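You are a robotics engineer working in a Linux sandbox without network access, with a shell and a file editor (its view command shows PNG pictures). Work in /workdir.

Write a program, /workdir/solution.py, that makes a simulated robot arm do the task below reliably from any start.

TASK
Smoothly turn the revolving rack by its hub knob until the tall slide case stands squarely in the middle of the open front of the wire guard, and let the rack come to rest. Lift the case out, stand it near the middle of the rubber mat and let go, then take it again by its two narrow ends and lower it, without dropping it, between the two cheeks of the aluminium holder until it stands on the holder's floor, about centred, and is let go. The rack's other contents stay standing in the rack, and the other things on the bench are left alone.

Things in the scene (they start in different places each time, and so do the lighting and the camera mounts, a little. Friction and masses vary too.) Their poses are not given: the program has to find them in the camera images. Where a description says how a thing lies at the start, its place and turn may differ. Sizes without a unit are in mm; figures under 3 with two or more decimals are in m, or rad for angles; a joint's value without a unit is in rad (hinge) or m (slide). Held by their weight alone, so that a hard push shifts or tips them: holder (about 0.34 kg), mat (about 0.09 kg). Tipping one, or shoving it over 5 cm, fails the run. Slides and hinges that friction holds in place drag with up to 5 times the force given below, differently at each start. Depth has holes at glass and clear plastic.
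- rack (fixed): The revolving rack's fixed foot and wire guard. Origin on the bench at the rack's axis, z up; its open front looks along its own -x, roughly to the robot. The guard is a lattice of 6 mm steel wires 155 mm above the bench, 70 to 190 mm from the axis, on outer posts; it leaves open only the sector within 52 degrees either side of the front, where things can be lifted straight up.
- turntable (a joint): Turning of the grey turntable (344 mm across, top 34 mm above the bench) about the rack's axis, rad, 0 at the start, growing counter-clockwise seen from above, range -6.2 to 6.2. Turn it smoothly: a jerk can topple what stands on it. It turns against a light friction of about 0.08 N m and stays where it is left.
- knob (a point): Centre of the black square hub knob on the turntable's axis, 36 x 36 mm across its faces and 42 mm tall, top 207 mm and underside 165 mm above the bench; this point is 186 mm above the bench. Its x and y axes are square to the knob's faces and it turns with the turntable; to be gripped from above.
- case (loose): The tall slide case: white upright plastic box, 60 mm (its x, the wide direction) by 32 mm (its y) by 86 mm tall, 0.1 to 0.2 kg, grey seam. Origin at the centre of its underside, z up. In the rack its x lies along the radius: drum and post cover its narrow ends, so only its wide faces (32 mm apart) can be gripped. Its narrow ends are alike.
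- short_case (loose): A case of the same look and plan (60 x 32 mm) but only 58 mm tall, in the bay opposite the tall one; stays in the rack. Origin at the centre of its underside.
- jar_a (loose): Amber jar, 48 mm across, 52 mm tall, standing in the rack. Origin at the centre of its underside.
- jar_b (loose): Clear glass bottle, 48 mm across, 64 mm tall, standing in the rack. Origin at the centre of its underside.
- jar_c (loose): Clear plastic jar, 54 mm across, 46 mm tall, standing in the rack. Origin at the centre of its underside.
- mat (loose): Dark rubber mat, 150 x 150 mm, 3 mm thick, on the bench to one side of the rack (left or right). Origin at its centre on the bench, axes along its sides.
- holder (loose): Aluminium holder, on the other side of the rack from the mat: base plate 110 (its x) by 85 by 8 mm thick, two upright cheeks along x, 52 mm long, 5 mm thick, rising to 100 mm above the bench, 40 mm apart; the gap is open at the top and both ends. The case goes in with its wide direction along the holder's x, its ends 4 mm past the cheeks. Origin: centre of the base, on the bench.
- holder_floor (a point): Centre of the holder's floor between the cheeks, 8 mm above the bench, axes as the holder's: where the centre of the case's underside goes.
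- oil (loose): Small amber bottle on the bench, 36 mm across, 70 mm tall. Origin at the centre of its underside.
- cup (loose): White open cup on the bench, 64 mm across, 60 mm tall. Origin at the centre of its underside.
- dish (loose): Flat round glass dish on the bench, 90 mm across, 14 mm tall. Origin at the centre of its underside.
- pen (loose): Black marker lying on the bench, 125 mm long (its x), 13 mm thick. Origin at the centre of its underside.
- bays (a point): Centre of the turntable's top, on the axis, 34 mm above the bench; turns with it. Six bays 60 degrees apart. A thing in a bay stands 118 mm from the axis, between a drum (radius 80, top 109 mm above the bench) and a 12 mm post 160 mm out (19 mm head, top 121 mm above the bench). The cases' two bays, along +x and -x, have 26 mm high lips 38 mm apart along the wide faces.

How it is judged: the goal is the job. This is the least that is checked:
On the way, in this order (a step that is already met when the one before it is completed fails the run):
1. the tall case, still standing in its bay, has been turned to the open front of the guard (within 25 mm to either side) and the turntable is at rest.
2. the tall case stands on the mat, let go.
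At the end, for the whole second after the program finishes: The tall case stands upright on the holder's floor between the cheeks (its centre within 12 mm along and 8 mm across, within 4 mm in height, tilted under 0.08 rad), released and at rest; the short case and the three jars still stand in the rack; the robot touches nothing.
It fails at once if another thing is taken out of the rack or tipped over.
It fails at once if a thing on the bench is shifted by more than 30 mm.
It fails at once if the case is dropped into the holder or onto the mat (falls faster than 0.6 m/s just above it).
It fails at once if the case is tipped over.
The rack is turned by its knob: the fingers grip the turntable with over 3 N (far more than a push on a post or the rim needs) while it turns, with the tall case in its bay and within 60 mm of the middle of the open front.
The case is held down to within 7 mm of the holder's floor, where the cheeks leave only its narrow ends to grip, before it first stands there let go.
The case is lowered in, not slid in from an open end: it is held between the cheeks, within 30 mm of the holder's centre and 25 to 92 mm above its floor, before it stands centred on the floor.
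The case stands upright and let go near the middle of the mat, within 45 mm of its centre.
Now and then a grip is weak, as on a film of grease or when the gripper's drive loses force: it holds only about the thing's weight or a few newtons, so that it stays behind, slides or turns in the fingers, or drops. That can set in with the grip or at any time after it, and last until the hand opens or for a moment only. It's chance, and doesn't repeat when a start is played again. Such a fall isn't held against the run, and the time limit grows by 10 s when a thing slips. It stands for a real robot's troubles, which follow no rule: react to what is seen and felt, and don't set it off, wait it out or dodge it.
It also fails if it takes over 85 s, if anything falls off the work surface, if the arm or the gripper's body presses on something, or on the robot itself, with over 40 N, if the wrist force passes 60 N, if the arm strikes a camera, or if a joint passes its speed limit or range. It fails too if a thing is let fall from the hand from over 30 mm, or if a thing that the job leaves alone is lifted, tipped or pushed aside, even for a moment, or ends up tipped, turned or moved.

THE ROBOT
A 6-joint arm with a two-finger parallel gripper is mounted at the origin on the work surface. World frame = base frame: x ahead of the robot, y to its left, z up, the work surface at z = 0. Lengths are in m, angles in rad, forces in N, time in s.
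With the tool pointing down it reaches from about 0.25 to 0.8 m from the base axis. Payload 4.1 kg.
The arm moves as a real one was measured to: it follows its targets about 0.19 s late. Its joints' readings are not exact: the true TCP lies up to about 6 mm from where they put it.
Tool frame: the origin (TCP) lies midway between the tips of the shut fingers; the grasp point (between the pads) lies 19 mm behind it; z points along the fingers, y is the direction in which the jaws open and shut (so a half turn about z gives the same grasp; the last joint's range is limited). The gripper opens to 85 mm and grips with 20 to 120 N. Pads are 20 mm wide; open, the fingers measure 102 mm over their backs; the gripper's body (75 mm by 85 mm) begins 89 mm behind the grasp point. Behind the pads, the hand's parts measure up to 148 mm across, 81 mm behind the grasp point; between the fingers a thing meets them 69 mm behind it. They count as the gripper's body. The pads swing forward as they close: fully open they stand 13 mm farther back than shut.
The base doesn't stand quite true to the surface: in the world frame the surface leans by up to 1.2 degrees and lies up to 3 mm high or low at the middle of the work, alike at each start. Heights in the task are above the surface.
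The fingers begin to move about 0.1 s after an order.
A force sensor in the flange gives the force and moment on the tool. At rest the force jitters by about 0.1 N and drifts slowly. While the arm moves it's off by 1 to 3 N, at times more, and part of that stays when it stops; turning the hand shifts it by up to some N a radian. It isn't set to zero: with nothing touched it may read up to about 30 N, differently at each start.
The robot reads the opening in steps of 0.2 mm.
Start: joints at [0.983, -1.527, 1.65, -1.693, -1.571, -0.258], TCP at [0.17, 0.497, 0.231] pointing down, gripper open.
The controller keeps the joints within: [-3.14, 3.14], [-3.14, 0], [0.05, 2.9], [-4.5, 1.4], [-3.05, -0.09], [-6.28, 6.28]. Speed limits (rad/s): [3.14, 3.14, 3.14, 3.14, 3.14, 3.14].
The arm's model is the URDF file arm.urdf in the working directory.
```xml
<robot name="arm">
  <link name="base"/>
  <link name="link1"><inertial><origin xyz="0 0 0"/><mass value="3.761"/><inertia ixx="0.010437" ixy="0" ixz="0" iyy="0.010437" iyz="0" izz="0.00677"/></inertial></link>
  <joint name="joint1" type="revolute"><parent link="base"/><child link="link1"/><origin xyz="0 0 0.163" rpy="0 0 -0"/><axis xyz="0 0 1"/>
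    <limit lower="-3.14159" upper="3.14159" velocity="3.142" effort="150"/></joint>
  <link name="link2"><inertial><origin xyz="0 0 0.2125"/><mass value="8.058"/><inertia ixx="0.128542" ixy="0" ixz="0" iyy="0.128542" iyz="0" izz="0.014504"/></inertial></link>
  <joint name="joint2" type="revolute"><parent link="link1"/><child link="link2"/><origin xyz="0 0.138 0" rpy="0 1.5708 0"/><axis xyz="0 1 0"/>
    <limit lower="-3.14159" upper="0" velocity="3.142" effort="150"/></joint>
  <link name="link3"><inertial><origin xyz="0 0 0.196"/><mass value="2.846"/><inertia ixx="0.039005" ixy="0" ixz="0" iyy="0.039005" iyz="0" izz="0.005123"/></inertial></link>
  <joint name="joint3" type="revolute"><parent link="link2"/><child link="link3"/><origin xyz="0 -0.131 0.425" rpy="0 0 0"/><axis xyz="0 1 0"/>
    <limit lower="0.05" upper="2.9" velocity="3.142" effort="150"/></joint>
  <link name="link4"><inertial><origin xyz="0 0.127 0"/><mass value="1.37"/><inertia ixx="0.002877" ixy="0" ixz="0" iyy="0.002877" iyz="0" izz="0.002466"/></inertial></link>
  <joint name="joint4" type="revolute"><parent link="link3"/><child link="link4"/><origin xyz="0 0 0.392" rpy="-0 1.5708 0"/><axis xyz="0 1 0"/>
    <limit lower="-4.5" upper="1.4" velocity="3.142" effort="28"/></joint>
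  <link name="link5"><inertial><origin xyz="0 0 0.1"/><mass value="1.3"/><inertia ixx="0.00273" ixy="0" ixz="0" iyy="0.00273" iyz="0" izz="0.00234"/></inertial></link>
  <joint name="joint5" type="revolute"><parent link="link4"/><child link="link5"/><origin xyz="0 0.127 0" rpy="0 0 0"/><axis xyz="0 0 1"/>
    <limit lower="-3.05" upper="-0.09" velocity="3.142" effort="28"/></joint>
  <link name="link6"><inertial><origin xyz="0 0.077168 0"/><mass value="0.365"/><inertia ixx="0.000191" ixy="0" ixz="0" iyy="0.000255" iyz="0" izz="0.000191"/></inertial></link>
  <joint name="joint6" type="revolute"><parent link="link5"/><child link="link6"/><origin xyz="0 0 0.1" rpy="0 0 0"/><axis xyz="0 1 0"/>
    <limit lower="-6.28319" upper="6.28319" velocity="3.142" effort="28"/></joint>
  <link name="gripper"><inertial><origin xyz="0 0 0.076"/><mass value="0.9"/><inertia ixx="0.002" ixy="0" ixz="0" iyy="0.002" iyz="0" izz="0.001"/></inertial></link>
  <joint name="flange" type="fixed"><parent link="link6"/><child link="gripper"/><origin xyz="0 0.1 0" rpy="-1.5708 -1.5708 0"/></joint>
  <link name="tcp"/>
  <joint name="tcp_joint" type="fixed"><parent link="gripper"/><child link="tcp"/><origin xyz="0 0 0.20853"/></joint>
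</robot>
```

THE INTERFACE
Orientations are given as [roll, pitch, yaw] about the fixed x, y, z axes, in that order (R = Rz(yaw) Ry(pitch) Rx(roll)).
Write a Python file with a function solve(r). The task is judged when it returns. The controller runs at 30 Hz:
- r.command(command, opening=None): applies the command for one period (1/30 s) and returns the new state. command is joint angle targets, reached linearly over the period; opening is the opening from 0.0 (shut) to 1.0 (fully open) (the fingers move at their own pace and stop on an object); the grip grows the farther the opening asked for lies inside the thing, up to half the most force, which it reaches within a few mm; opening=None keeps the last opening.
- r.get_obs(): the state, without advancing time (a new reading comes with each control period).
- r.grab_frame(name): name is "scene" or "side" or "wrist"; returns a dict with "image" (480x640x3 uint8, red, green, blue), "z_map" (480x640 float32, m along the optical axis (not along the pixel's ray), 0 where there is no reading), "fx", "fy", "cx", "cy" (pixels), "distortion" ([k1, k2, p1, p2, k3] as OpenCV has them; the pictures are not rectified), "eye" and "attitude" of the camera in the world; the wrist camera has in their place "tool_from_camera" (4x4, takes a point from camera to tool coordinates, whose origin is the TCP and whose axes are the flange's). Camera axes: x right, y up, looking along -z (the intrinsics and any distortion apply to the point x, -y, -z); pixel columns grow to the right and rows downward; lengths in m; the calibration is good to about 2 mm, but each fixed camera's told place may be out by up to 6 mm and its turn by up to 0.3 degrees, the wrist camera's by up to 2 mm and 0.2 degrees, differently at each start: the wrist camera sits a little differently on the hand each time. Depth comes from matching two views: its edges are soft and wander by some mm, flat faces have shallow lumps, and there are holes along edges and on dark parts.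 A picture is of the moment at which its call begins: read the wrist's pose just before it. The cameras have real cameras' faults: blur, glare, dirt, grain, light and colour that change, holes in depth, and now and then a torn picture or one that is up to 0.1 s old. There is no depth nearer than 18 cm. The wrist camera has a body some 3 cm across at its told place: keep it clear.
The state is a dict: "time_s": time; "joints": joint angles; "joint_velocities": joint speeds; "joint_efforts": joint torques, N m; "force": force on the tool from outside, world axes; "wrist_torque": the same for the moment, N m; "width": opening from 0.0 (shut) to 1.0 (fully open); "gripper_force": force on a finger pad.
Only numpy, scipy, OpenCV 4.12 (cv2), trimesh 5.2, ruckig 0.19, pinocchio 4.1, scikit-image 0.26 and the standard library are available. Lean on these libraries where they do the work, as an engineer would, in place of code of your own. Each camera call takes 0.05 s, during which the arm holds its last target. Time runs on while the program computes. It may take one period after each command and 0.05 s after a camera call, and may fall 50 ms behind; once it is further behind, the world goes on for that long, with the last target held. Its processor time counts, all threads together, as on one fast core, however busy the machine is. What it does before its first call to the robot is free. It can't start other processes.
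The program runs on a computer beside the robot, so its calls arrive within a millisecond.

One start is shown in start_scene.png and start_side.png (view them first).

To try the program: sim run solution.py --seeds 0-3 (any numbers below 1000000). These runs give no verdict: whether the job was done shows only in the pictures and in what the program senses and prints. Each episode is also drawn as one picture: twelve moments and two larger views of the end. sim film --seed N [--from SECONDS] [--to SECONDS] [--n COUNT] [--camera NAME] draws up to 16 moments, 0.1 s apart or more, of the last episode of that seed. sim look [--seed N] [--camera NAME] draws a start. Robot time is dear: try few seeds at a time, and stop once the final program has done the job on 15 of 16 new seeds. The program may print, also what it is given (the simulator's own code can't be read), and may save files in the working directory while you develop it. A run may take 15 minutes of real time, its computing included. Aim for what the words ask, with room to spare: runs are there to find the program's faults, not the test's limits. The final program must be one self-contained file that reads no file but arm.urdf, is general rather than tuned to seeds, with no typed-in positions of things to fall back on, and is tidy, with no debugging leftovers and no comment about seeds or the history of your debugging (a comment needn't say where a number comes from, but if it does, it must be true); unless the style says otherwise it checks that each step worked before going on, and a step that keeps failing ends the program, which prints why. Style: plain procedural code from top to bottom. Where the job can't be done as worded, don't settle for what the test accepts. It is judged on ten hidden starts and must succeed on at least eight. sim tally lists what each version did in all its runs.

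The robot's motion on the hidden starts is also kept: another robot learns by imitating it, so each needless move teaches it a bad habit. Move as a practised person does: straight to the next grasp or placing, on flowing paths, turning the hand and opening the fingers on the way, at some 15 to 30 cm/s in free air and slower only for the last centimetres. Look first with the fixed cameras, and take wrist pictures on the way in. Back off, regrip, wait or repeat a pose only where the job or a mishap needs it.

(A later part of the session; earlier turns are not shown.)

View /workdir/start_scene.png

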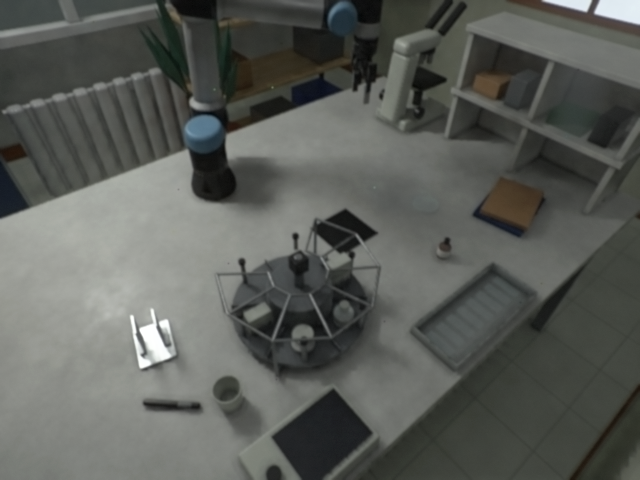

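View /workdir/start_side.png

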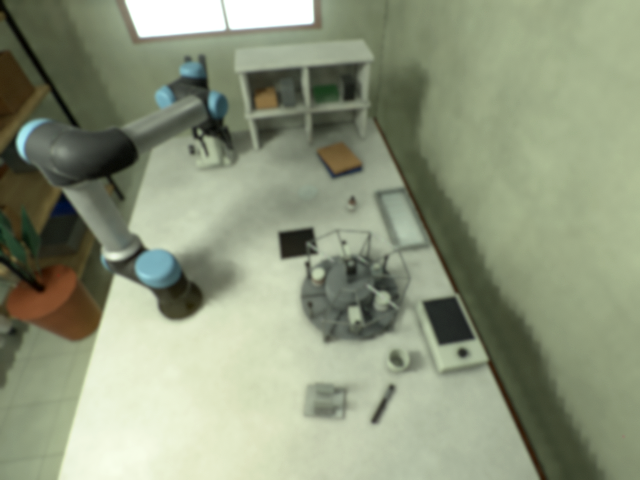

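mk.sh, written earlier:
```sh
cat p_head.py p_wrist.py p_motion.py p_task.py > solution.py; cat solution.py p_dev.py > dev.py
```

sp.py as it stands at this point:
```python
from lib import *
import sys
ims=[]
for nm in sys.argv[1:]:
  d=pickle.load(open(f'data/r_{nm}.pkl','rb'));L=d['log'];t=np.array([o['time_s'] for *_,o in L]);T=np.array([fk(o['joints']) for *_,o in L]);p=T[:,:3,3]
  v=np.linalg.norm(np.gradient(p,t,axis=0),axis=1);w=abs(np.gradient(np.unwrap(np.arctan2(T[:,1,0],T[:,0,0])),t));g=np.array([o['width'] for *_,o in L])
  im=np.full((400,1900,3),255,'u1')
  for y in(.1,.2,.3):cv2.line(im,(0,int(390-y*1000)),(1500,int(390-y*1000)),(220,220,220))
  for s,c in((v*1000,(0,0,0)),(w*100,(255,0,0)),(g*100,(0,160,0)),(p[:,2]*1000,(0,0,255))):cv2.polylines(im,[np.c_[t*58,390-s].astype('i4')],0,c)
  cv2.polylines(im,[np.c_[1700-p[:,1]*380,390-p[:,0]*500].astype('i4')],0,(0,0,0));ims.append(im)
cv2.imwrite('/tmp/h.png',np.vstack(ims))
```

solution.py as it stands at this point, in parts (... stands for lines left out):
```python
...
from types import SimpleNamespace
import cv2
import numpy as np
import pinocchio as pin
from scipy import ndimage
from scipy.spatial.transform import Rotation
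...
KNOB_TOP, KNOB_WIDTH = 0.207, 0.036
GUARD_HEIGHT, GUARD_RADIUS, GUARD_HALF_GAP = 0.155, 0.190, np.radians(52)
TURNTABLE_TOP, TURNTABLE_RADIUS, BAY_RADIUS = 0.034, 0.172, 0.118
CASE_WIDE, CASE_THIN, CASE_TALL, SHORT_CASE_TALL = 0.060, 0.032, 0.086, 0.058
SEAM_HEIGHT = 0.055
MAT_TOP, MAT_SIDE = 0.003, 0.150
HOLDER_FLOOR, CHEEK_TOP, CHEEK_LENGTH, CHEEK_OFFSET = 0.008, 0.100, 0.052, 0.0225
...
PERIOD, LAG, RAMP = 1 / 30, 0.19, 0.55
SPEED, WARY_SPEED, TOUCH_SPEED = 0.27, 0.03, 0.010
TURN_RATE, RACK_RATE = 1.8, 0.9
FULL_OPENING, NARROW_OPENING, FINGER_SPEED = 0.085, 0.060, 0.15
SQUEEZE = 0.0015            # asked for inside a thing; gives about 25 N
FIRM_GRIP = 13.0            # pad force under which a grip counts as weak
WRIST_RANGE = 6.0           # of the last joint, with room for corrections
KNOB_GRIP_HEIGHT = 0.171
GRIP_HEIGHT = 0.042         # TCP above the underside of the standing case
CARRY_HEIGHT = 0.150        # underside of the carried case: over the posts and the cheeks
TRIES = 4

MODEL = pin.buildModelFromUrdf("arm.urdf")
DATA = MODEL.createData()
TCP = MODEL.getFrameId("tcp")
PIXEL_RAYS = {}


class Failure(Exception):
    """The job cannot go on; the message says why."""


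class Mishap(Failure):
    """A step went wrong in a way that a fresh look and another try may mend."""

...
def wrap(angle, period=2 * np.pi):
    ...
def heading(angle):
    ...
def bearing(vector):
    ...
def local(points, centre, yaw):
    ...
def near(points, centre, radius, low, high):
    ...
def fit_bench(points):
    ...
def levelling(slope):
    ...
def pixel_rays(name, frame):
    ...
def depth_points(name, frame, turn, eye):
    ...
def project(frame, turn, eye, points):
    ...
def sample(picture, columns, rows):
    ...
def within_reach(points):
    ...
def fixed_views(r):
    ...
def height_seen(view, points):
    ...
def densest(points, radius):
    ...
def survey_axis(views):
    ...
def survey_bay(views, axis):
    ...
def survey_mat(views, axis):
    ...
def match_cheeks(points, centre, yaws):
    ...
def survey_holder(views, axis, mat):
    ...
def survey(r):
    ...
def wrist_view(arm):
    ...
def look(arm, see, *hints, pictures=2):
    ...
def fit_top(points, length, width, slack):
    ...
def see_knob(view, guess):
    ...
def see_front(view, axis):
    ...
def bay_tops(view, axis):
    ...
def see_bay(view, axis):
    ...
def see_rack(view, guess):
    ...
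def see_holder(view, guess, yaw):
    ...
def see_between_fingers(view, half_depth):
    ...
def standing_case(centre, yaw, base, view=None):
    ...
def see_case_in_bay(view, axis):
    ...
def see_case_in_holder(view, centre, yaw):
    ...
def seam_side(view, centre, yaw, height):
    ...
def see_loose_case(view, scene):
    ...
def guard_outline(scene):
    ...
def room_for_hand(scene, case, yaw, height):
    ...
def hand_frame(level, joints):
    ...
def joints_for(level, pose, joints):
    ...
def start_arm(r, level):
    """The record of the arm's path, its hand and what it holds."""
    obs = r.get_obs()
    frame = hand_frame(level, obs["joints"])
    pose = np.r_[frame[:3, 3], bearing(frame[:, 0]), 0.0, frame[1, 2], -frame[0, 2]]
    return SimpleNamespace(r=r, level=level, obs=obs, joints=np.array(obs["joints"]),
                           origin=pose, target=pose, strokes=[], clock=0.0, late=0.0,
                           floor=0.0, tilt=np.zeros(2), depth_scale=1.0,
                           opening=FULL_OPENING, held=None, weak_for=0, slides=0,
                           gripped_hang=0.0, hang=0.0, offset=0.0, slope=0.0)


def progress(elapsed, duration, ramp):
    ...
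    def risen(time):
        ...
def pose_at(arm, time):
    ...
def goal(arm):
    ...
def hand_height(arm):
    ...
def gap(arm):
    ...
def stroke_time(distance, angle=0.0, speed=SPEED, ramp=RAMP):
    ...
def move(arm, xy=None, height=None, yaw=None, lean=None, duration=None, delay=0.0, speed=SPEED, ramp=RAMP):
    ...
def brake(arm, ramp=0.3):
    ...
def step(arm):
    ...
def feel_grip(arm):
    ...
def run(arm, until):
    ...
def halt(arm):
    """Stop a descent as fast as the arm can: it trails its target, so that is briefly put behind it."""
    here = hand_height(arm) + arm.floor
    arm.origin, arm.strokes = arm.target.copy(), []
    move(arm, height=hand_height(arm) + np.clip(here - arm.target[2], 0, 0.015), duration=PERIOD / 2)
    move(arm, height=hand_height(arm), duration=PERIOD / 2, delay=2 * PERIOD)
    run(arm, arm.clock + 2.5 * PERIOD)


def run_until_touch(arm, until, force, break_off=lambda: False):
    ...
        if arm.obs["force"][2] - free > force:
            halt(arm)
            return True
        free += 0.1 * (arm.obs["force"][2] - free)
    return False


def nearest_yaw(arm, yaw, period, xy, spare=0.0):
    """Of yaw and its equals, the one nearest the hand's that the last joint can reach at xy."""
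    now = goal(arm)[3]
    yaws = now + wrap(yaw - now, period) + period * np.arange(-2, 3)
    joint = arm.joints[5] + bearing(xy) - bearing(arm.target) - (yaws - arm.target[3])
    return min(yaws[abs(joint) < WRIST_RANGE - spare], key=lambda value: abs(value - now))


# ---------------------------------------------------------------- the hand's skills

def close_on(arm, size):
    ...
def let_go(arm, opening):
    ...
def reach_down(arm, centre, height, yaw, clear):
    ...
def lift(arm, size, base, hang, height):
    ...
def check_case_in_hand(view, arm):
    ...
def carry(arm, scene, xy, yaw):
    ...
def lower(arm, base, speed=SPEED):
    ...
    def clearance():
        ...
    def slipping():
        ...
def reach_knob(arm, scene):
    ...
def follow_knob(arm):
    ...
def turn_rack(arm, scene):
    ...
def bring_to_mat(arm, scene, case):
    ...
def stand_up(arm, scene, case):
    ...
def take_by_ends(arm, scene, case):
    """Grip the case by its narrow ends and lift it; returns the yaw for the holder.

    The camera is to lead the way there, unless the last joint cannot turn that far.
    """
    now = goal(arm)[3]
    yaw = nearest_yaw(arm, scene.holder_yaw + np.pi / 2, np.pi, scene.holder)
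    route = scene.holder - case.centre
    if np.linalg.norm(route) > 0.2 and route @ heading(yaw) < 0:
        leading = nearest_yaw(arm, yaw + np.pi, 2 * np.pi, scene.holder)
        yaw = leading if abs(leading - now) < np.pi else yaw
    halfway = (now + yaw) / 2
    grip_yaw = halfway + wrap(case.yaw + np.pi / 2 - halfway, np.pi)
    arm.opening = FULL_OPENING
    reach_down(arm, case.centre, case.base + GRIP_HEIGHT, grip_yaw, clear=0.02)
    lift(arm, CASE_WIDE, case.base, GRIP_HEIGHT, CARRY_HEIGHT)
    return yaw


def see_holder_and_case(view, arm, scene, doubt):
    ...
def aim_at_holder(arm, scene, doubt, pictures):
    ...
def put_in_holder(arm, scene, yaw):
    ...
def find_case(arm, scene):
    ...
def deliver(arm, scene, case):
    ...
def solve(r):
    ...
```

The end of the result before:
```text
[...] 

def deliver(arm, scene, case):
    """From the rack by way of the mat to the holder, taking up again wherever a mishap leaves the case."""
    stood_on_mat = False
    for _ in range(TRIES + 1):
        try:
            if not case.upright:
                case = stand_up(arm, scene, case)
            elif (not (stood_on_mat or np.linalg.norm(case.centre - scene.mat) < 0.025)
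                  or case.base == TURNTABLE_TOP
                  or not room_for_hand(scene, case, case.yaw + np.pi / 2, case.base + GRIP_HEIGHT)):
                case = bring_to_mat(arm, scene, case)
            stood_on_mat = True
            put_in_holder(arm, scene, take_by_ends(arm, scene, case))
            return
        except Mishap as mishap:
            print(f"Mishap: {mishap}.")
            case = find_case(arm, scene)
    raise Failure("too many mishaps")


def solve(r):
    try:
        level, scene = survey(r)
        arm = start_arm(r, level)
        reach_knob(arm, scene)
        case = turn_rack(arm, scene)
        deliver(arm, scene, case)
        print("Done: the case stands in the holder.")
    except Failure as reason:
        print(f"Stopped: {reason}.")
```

```bash
cd /workdir; python - <<'E'
def sub(p,a,b):
    s=open(p).read();assert a in s,(p,a);open(p,'w').write(s.replace(a,b))
sub('p_motion.py','''def nearest_yaw(arm, yaw, period, xy, spare=0.0):
    """Of yaw and its equals, the one nearest the hand's that the last joint can reach at xy."""
    now = goal(arm)[3]
    yaws = now + wrap(yaw - now, period) + period * np.arange(-2, 3)
''','''def nearest_yaw(arm, yaw, period, xy, spare=0.0, wanted=None):
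    """Of yaw and its equals that the last joint can reach at xy, the one nearest wanted or the hand's own."""
    wanted = goal(arm)[3] if wanted is None else wanted
    yaws = wanted + wrap(yaw - wanted, period) + period * np.arange(-2, 3)
''')
sub('p_motion.py','abs(value - now))','abs(value - wanted))')
sub('p_task.py','''    halfway = (now + yaw) / 2
    grip_yaw = halfway + wrap(case.yaw + np.pi / 2 - halfway, np.pi)
''','''    grip_yaw = nearest_yaw(arm, case.yaw + np.pi / 2, np.pi, case.centre, wanted=(now + yaw) / 2)
''')
sub('p_motion.py','''    here = hand_height(arm) + arm.floor
    arm.origin, arm.strokes = arm.target.copy(), []
    move(arm, height=hand_height(arm) + np.clip(here - arm.target[2], 0, 0.015), duration=PERIOD / 2)
    move(arm, height=hand_height(arm), duration=PERIOD / 2, delay=2 * PERIOD)
''','''    height = hand_height(arm)
    lead = np.clip(height + arm.floor - arm.target[2], 0, 0.015)
    arm.origin, arm.strokes = arm.target.copy(), []
    move(arm, height=height + lead, duration=PERIOD / 2)
    move(arm, height=height, duration=PERIOD / 2, delay=2 * PERIOD)
''')
sub('p_motion.py','''    """The record of the arm's path, its hand and what it holds."""
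''','''    """The record of the arm's path, its hand and what it holds.

    held is the gripped size of the case, weak_for the periods its grip has been weak, slides the
    passing weaknesses so far, and hang, offset and slope tell how it sits (see_between_fingers).
    """
''')
E
sh mk.sh; python - <<'E'
import ast,re
s=open('/workdir/solution.py').read();t=ast.parse(s)
names=[n.name for n in t.body if isinstance(n,(ast.FunctionDef,ast.ClassDef))]+re.findall(r'\b[A-Z][A-Z_]{2,}\b',s[:s.index('class Failure')])
print('unused:',[n for n in set(names) if len(re.findall(r'\b'+n+r'\b',s))<2])
E
md5sum solution.py; sim run solution.py --seeds 100-107
```

```text
unused: []
9dde6bea6d8bbf2b255643f3ef8f838a  solution.py
seed 100: ran (25.37 s)
  peaks (forces smoothed over 0.04 s; joint_speed as a share of its limit): {'wrist_N': 17.14, 'joint_speed': 0.57}
  printed:
    Done: the case stands in the holder.
seed 101: ran (24.62 s, 0.12 s of it while the program computed)
  peaks (forces smoothed over 0.04 s; joint_speed as a share of its limit): {'wrist_N': 17.3, 'joint_speed': 0.57}
  printed:
    Done: the case stands in the holder.
seed 102: ran (25.03 s, 0.07 s of it while the program computed)
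  peaks (forces smoothed over 0.04 s; joint_speed as a share of its limit): {'wrist_N': 15.86, 'joint_speed': 0.57}
  printed:
    Done: the case stands in the holder.
seed 103: ran (24.52 s, 0.16 s of it while the program computed)
  peaks (forces smoothed over 0.04 s; joint_speed as a share of its limit): {'wrist_N': 17.42, 'joint_speed': 0.57}
  printed:
    Done: the case stands in the holder.
seed 104: ran (25.31 s, 0.07 s of it while the program computed)
  peaks (forces smoothed over 0.04 s; joint_speed as a share of its limit): {'wrist_N': 13.24, 'joint_speed': 0.57}
  printed:
    Done: the case stands in the holder.
seed 105: ran (25.44 s, 0.07 s of it while the program computed)
  peaks (forces smoothed over 0.04 s; joint_speed as a share of its limit): {'wrist_N': 32.93, 'joint_speed': 0.57}
  printed:
    Done: the case stands in the holder.
seed 106: ran (25.0 s)
  peaks (forces smoothed over 0.04 s; joint_speed as a share of its limit): {'wrist_N': 14.86, 'joint_speed': 0.57}
  printed:
    Done: the case stands in the holder.
seed 107: ran (24.0 s)
  peaks (forces smoothed over 0.04 s; joint_speed as a share of its limit): {'wrist_N': 14.35, 'joint_speed': 0.57}
  printed:
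    Done: the case stands in the holder.
seed 100 drawn, picture: /workdir/pics/film_61_100.png
seed 101 drawn, picture: /workdir/pics/film_61_101.png
seed 102 drawn, picture: /workdir/pics/film_61_102.png
seed 103 drawn, picture: /workdir/pics/film_61_103.png
seed 104 drawn, picture: /workdir/pics/film_61_104.png
seed 105 drawn, picture: /workdir/pics/film_61_105.png
seed 106 drawn, picture: /workdir/pics/film_61_106.png
seed 107 drawn, picture: /workdir/pics/film_61_107.png
8 run
```

```bash
cd /workdir; sim run solution.py --seeds 108-115 | grep -v drawn; python - <<'E'
import cv2,glob,numpy as np
ims=[];mid=[]
for s in range(100,116):
    im=cv2.imread(sorted(glob.glob(f'pics/film_*_{s}.png'))[-1])
    a=np.hstack([cv2.resize(im[800:980,200:400],(250,225)),cv2.resize(im[800:1070,800:1100],(250,225))]);cv2.putText(a,str(s),(3,20),0,.7,(0,0,255),2);ims.append(a)
    mid.append(cv2.resize(np.hstack([im[225+50:225+200,600+30:600+230],im[225+50:225+200,900+30:900+230]]),(500,188)))
cv2.imwrite('/tmp/h.png',np.vstack([np.vstack([np.hstack(ims[i:i+4]),np.hstack(mid[i:i+4])]) for i in range(0,16,4)]))
E
sim tally | tail -3
```

View /tmp/h.png

```text
seed 108: ran (25.68 s, 0.05 s of it while the program computed)
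  peaks (forces smoothed over 0.04 s; joint_speed as a share of its limit): {'wrist_N': 12.85, 'joint_speed': 0.57}
  printed:
    Done: the case stands in the holder.
seed 109: ran (24.19 s, 0.06 s of it while the program computed)
  peaks (forces smoothed over 0.04 s; joint_speed as a share of its limit): {'wrist_N': 22.01, 'joint_speed': 0.57}
  printed:
    Done: the case stands in the holder.
seed 110: ran (25.13 s)
  peaks (forces smoothed over 0.04 s; joint_speed as a share of its limit): {'wrist_N': 21.2, 'joint_speed': 0.57}
  printed:
    Done: the case stands in the holder.
seed 111: ran (23.9 s)
  peaks (forces smoothed over 0.04 s; joint_speed as a share of its limit): {'wrist_N': 12.94, 'joint_speed': 0.57}
  printed:
    Done: the case stands in the holder.
seed 112: ran (25.13 s)
  peaks (forces smoothed over 0.04 s; joint_speed as a share of its limit): {'wrist_N': 18.73, 'joint_speed': 0.57}
  printed:
    Done: the case stands in the holder.
seed 113: ran (25.12 s, 0.09 s of it while the program computed)
  peaks (forces smoothed over 0.04 s; joint_speed as a share of its limit): {'wrist_N': 17.53, 'joint_speed': 0.56}
  printed:
    Done: the case stands in the holder.
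seed 114: ran (24.69 s, 0.09 s of it while the program computed)
  peaks (forces smoothed over 0.04 s; joint_speed as a share of its limit): {'wrist_N': 13.69, 'joint_speed': 0.56}
  printed:
    Done: the case stands in the holder.
seed 115: ran (24.9 s)
  peaks (forces smoothed over 0.04 s; joint_speed as a share of its limit): {'wrist_N': 18.33, 'joint_speed': 0.57}
  printed:
    Done: the case stands in the holder.
8 run
version 11, fault.py: 4 runs, on seeds 1,6-8; peak wrist force 61 N, highest fall 110 mm, largest shift of a thing to be left alone 0 mm
version 12, fault.py: 2 runs, on seeds 6,8; peak wrist force 24 N, highest fall 40 mm, largest shift of a thing to be left alone 0 mm
version 13, solution.py as it stands: 16 runs, on seeds 100-115; peak wrist force 33 N, highest fall 0 mm, largest shift of a thing to be left alone 0 mm
```

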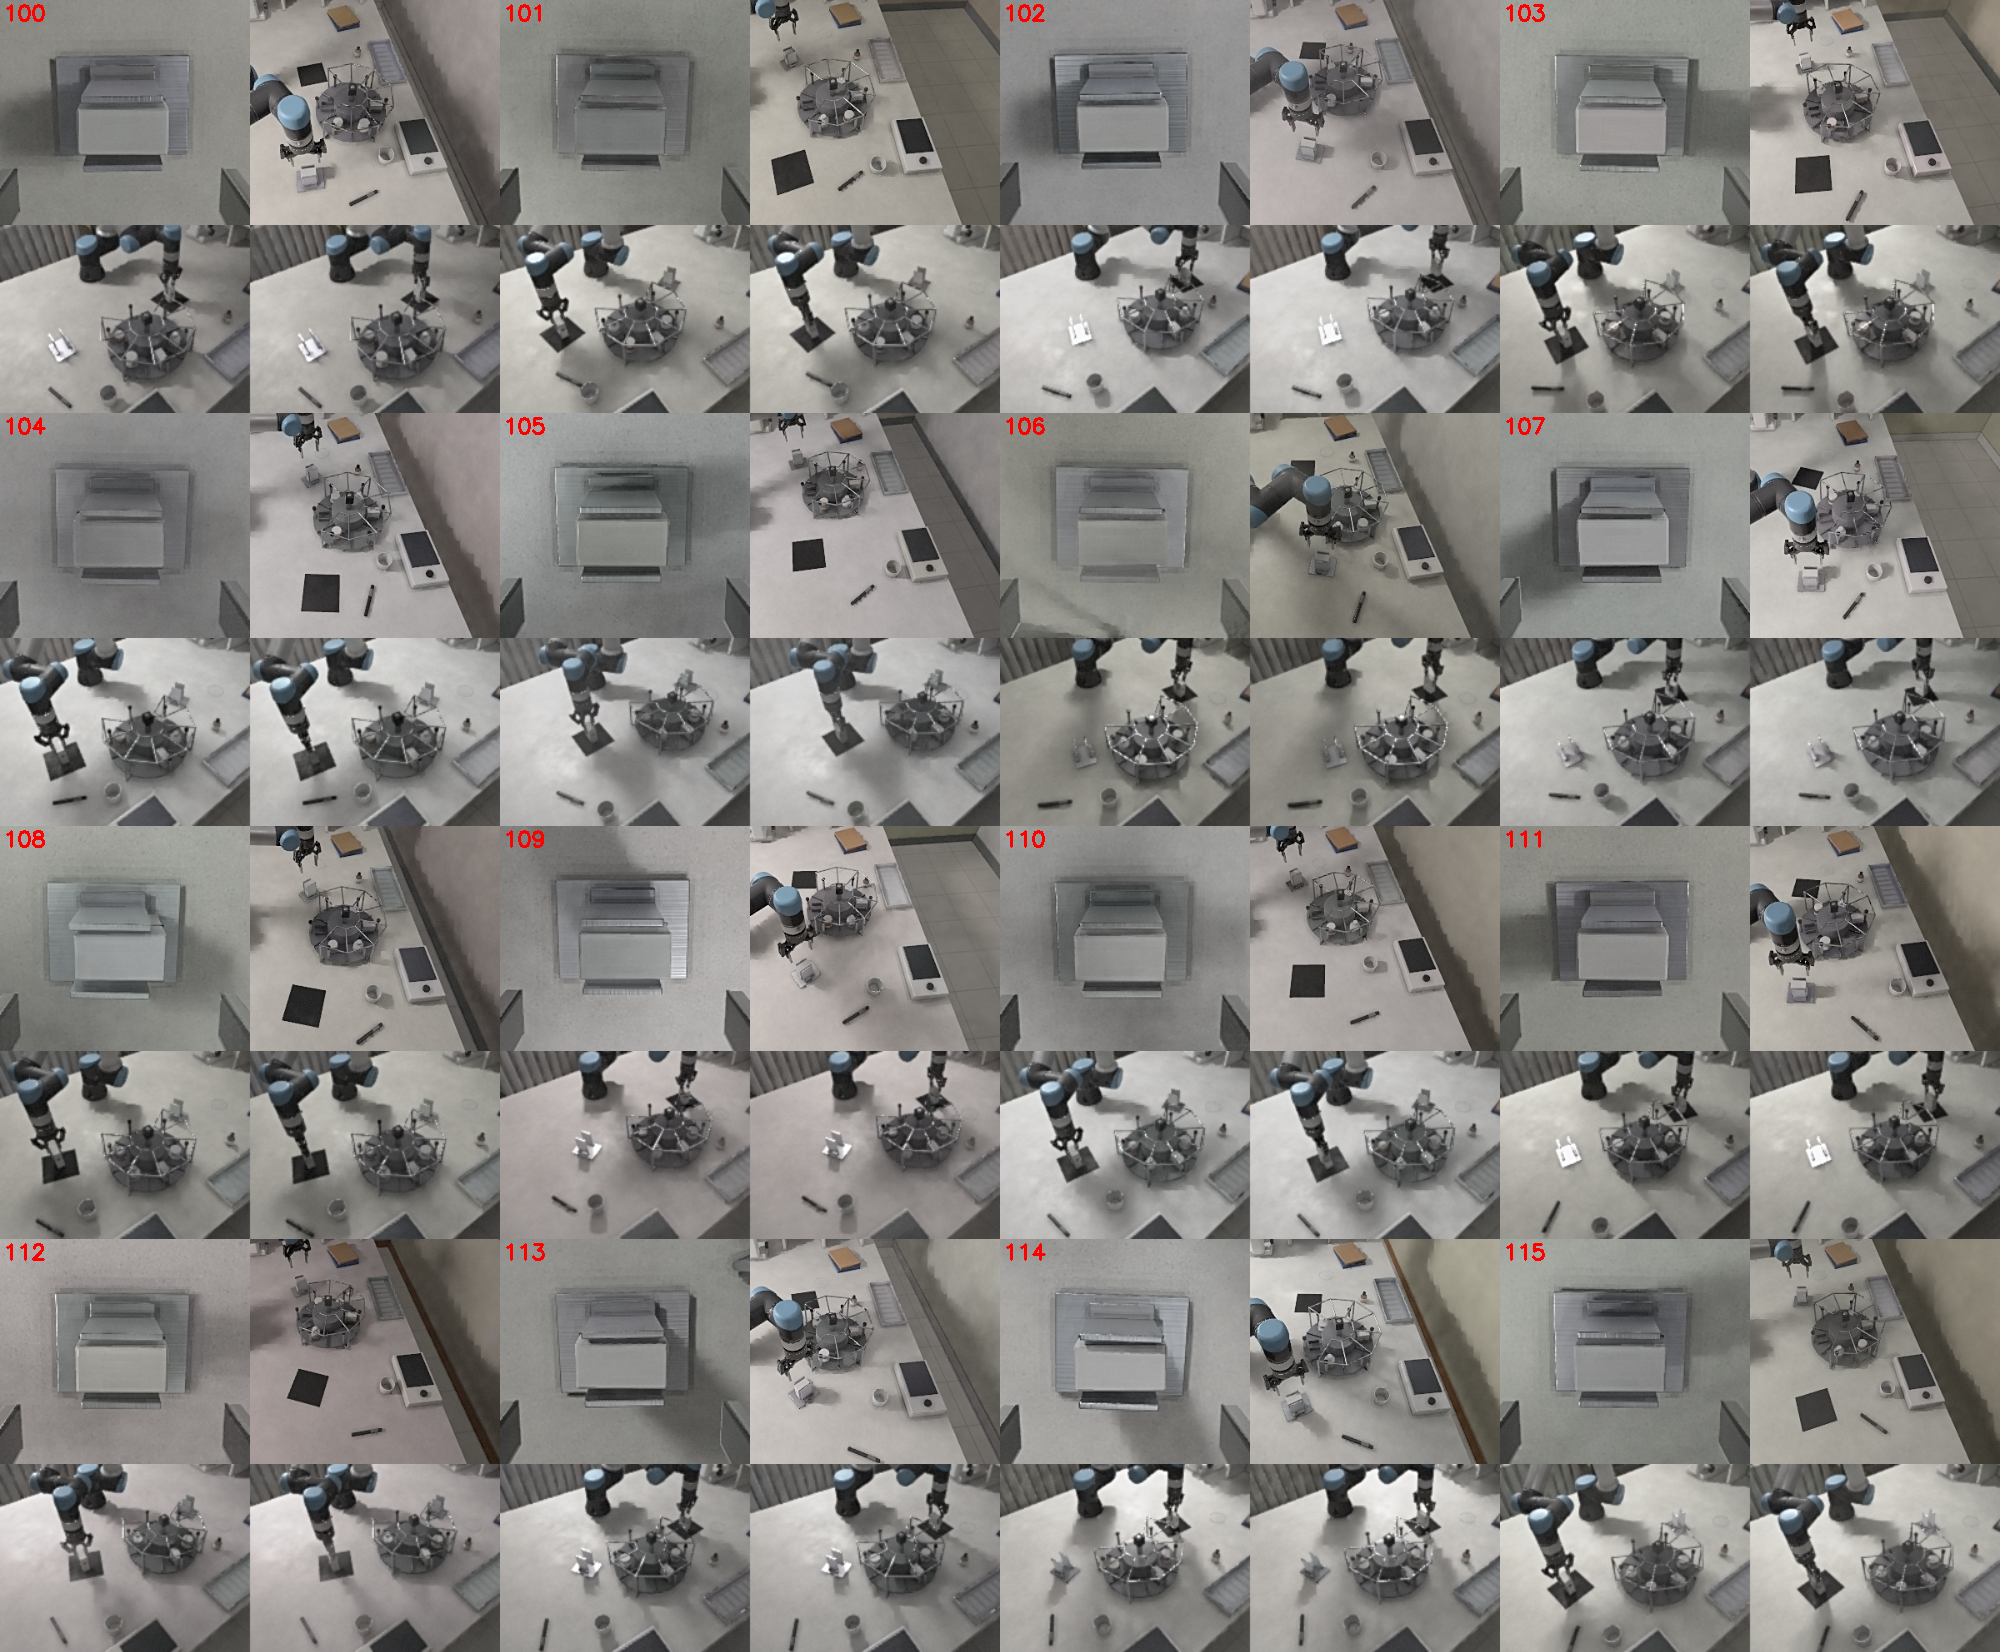

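```bash
cd /workdir; mkdir -p /tmp/devfiles; mv data cap0.py cap1.py dev.py fault.py lib.py mk.sh p_*.py show.py sp.py t[0-9].py tr.py v.py /tmp/devfiles/; rm -rf __pycache__; ls; md5sum solution.py; grep -nEi "seed|debug|pickle|open\(" solution.py; sim tally | tail -1
```

```text
arm.urdf
pics
solution.py
start_scene.png
start_side.png
9dde6bea6d8bbf2b255643f3ef8f838a  solution.py
version 13, solution.py as it stands: 16 runs, on seeds 100-115; peak wrist force 33 N, highest fall 0 mm, largest shift of a thing to be left alone 0 mm
```

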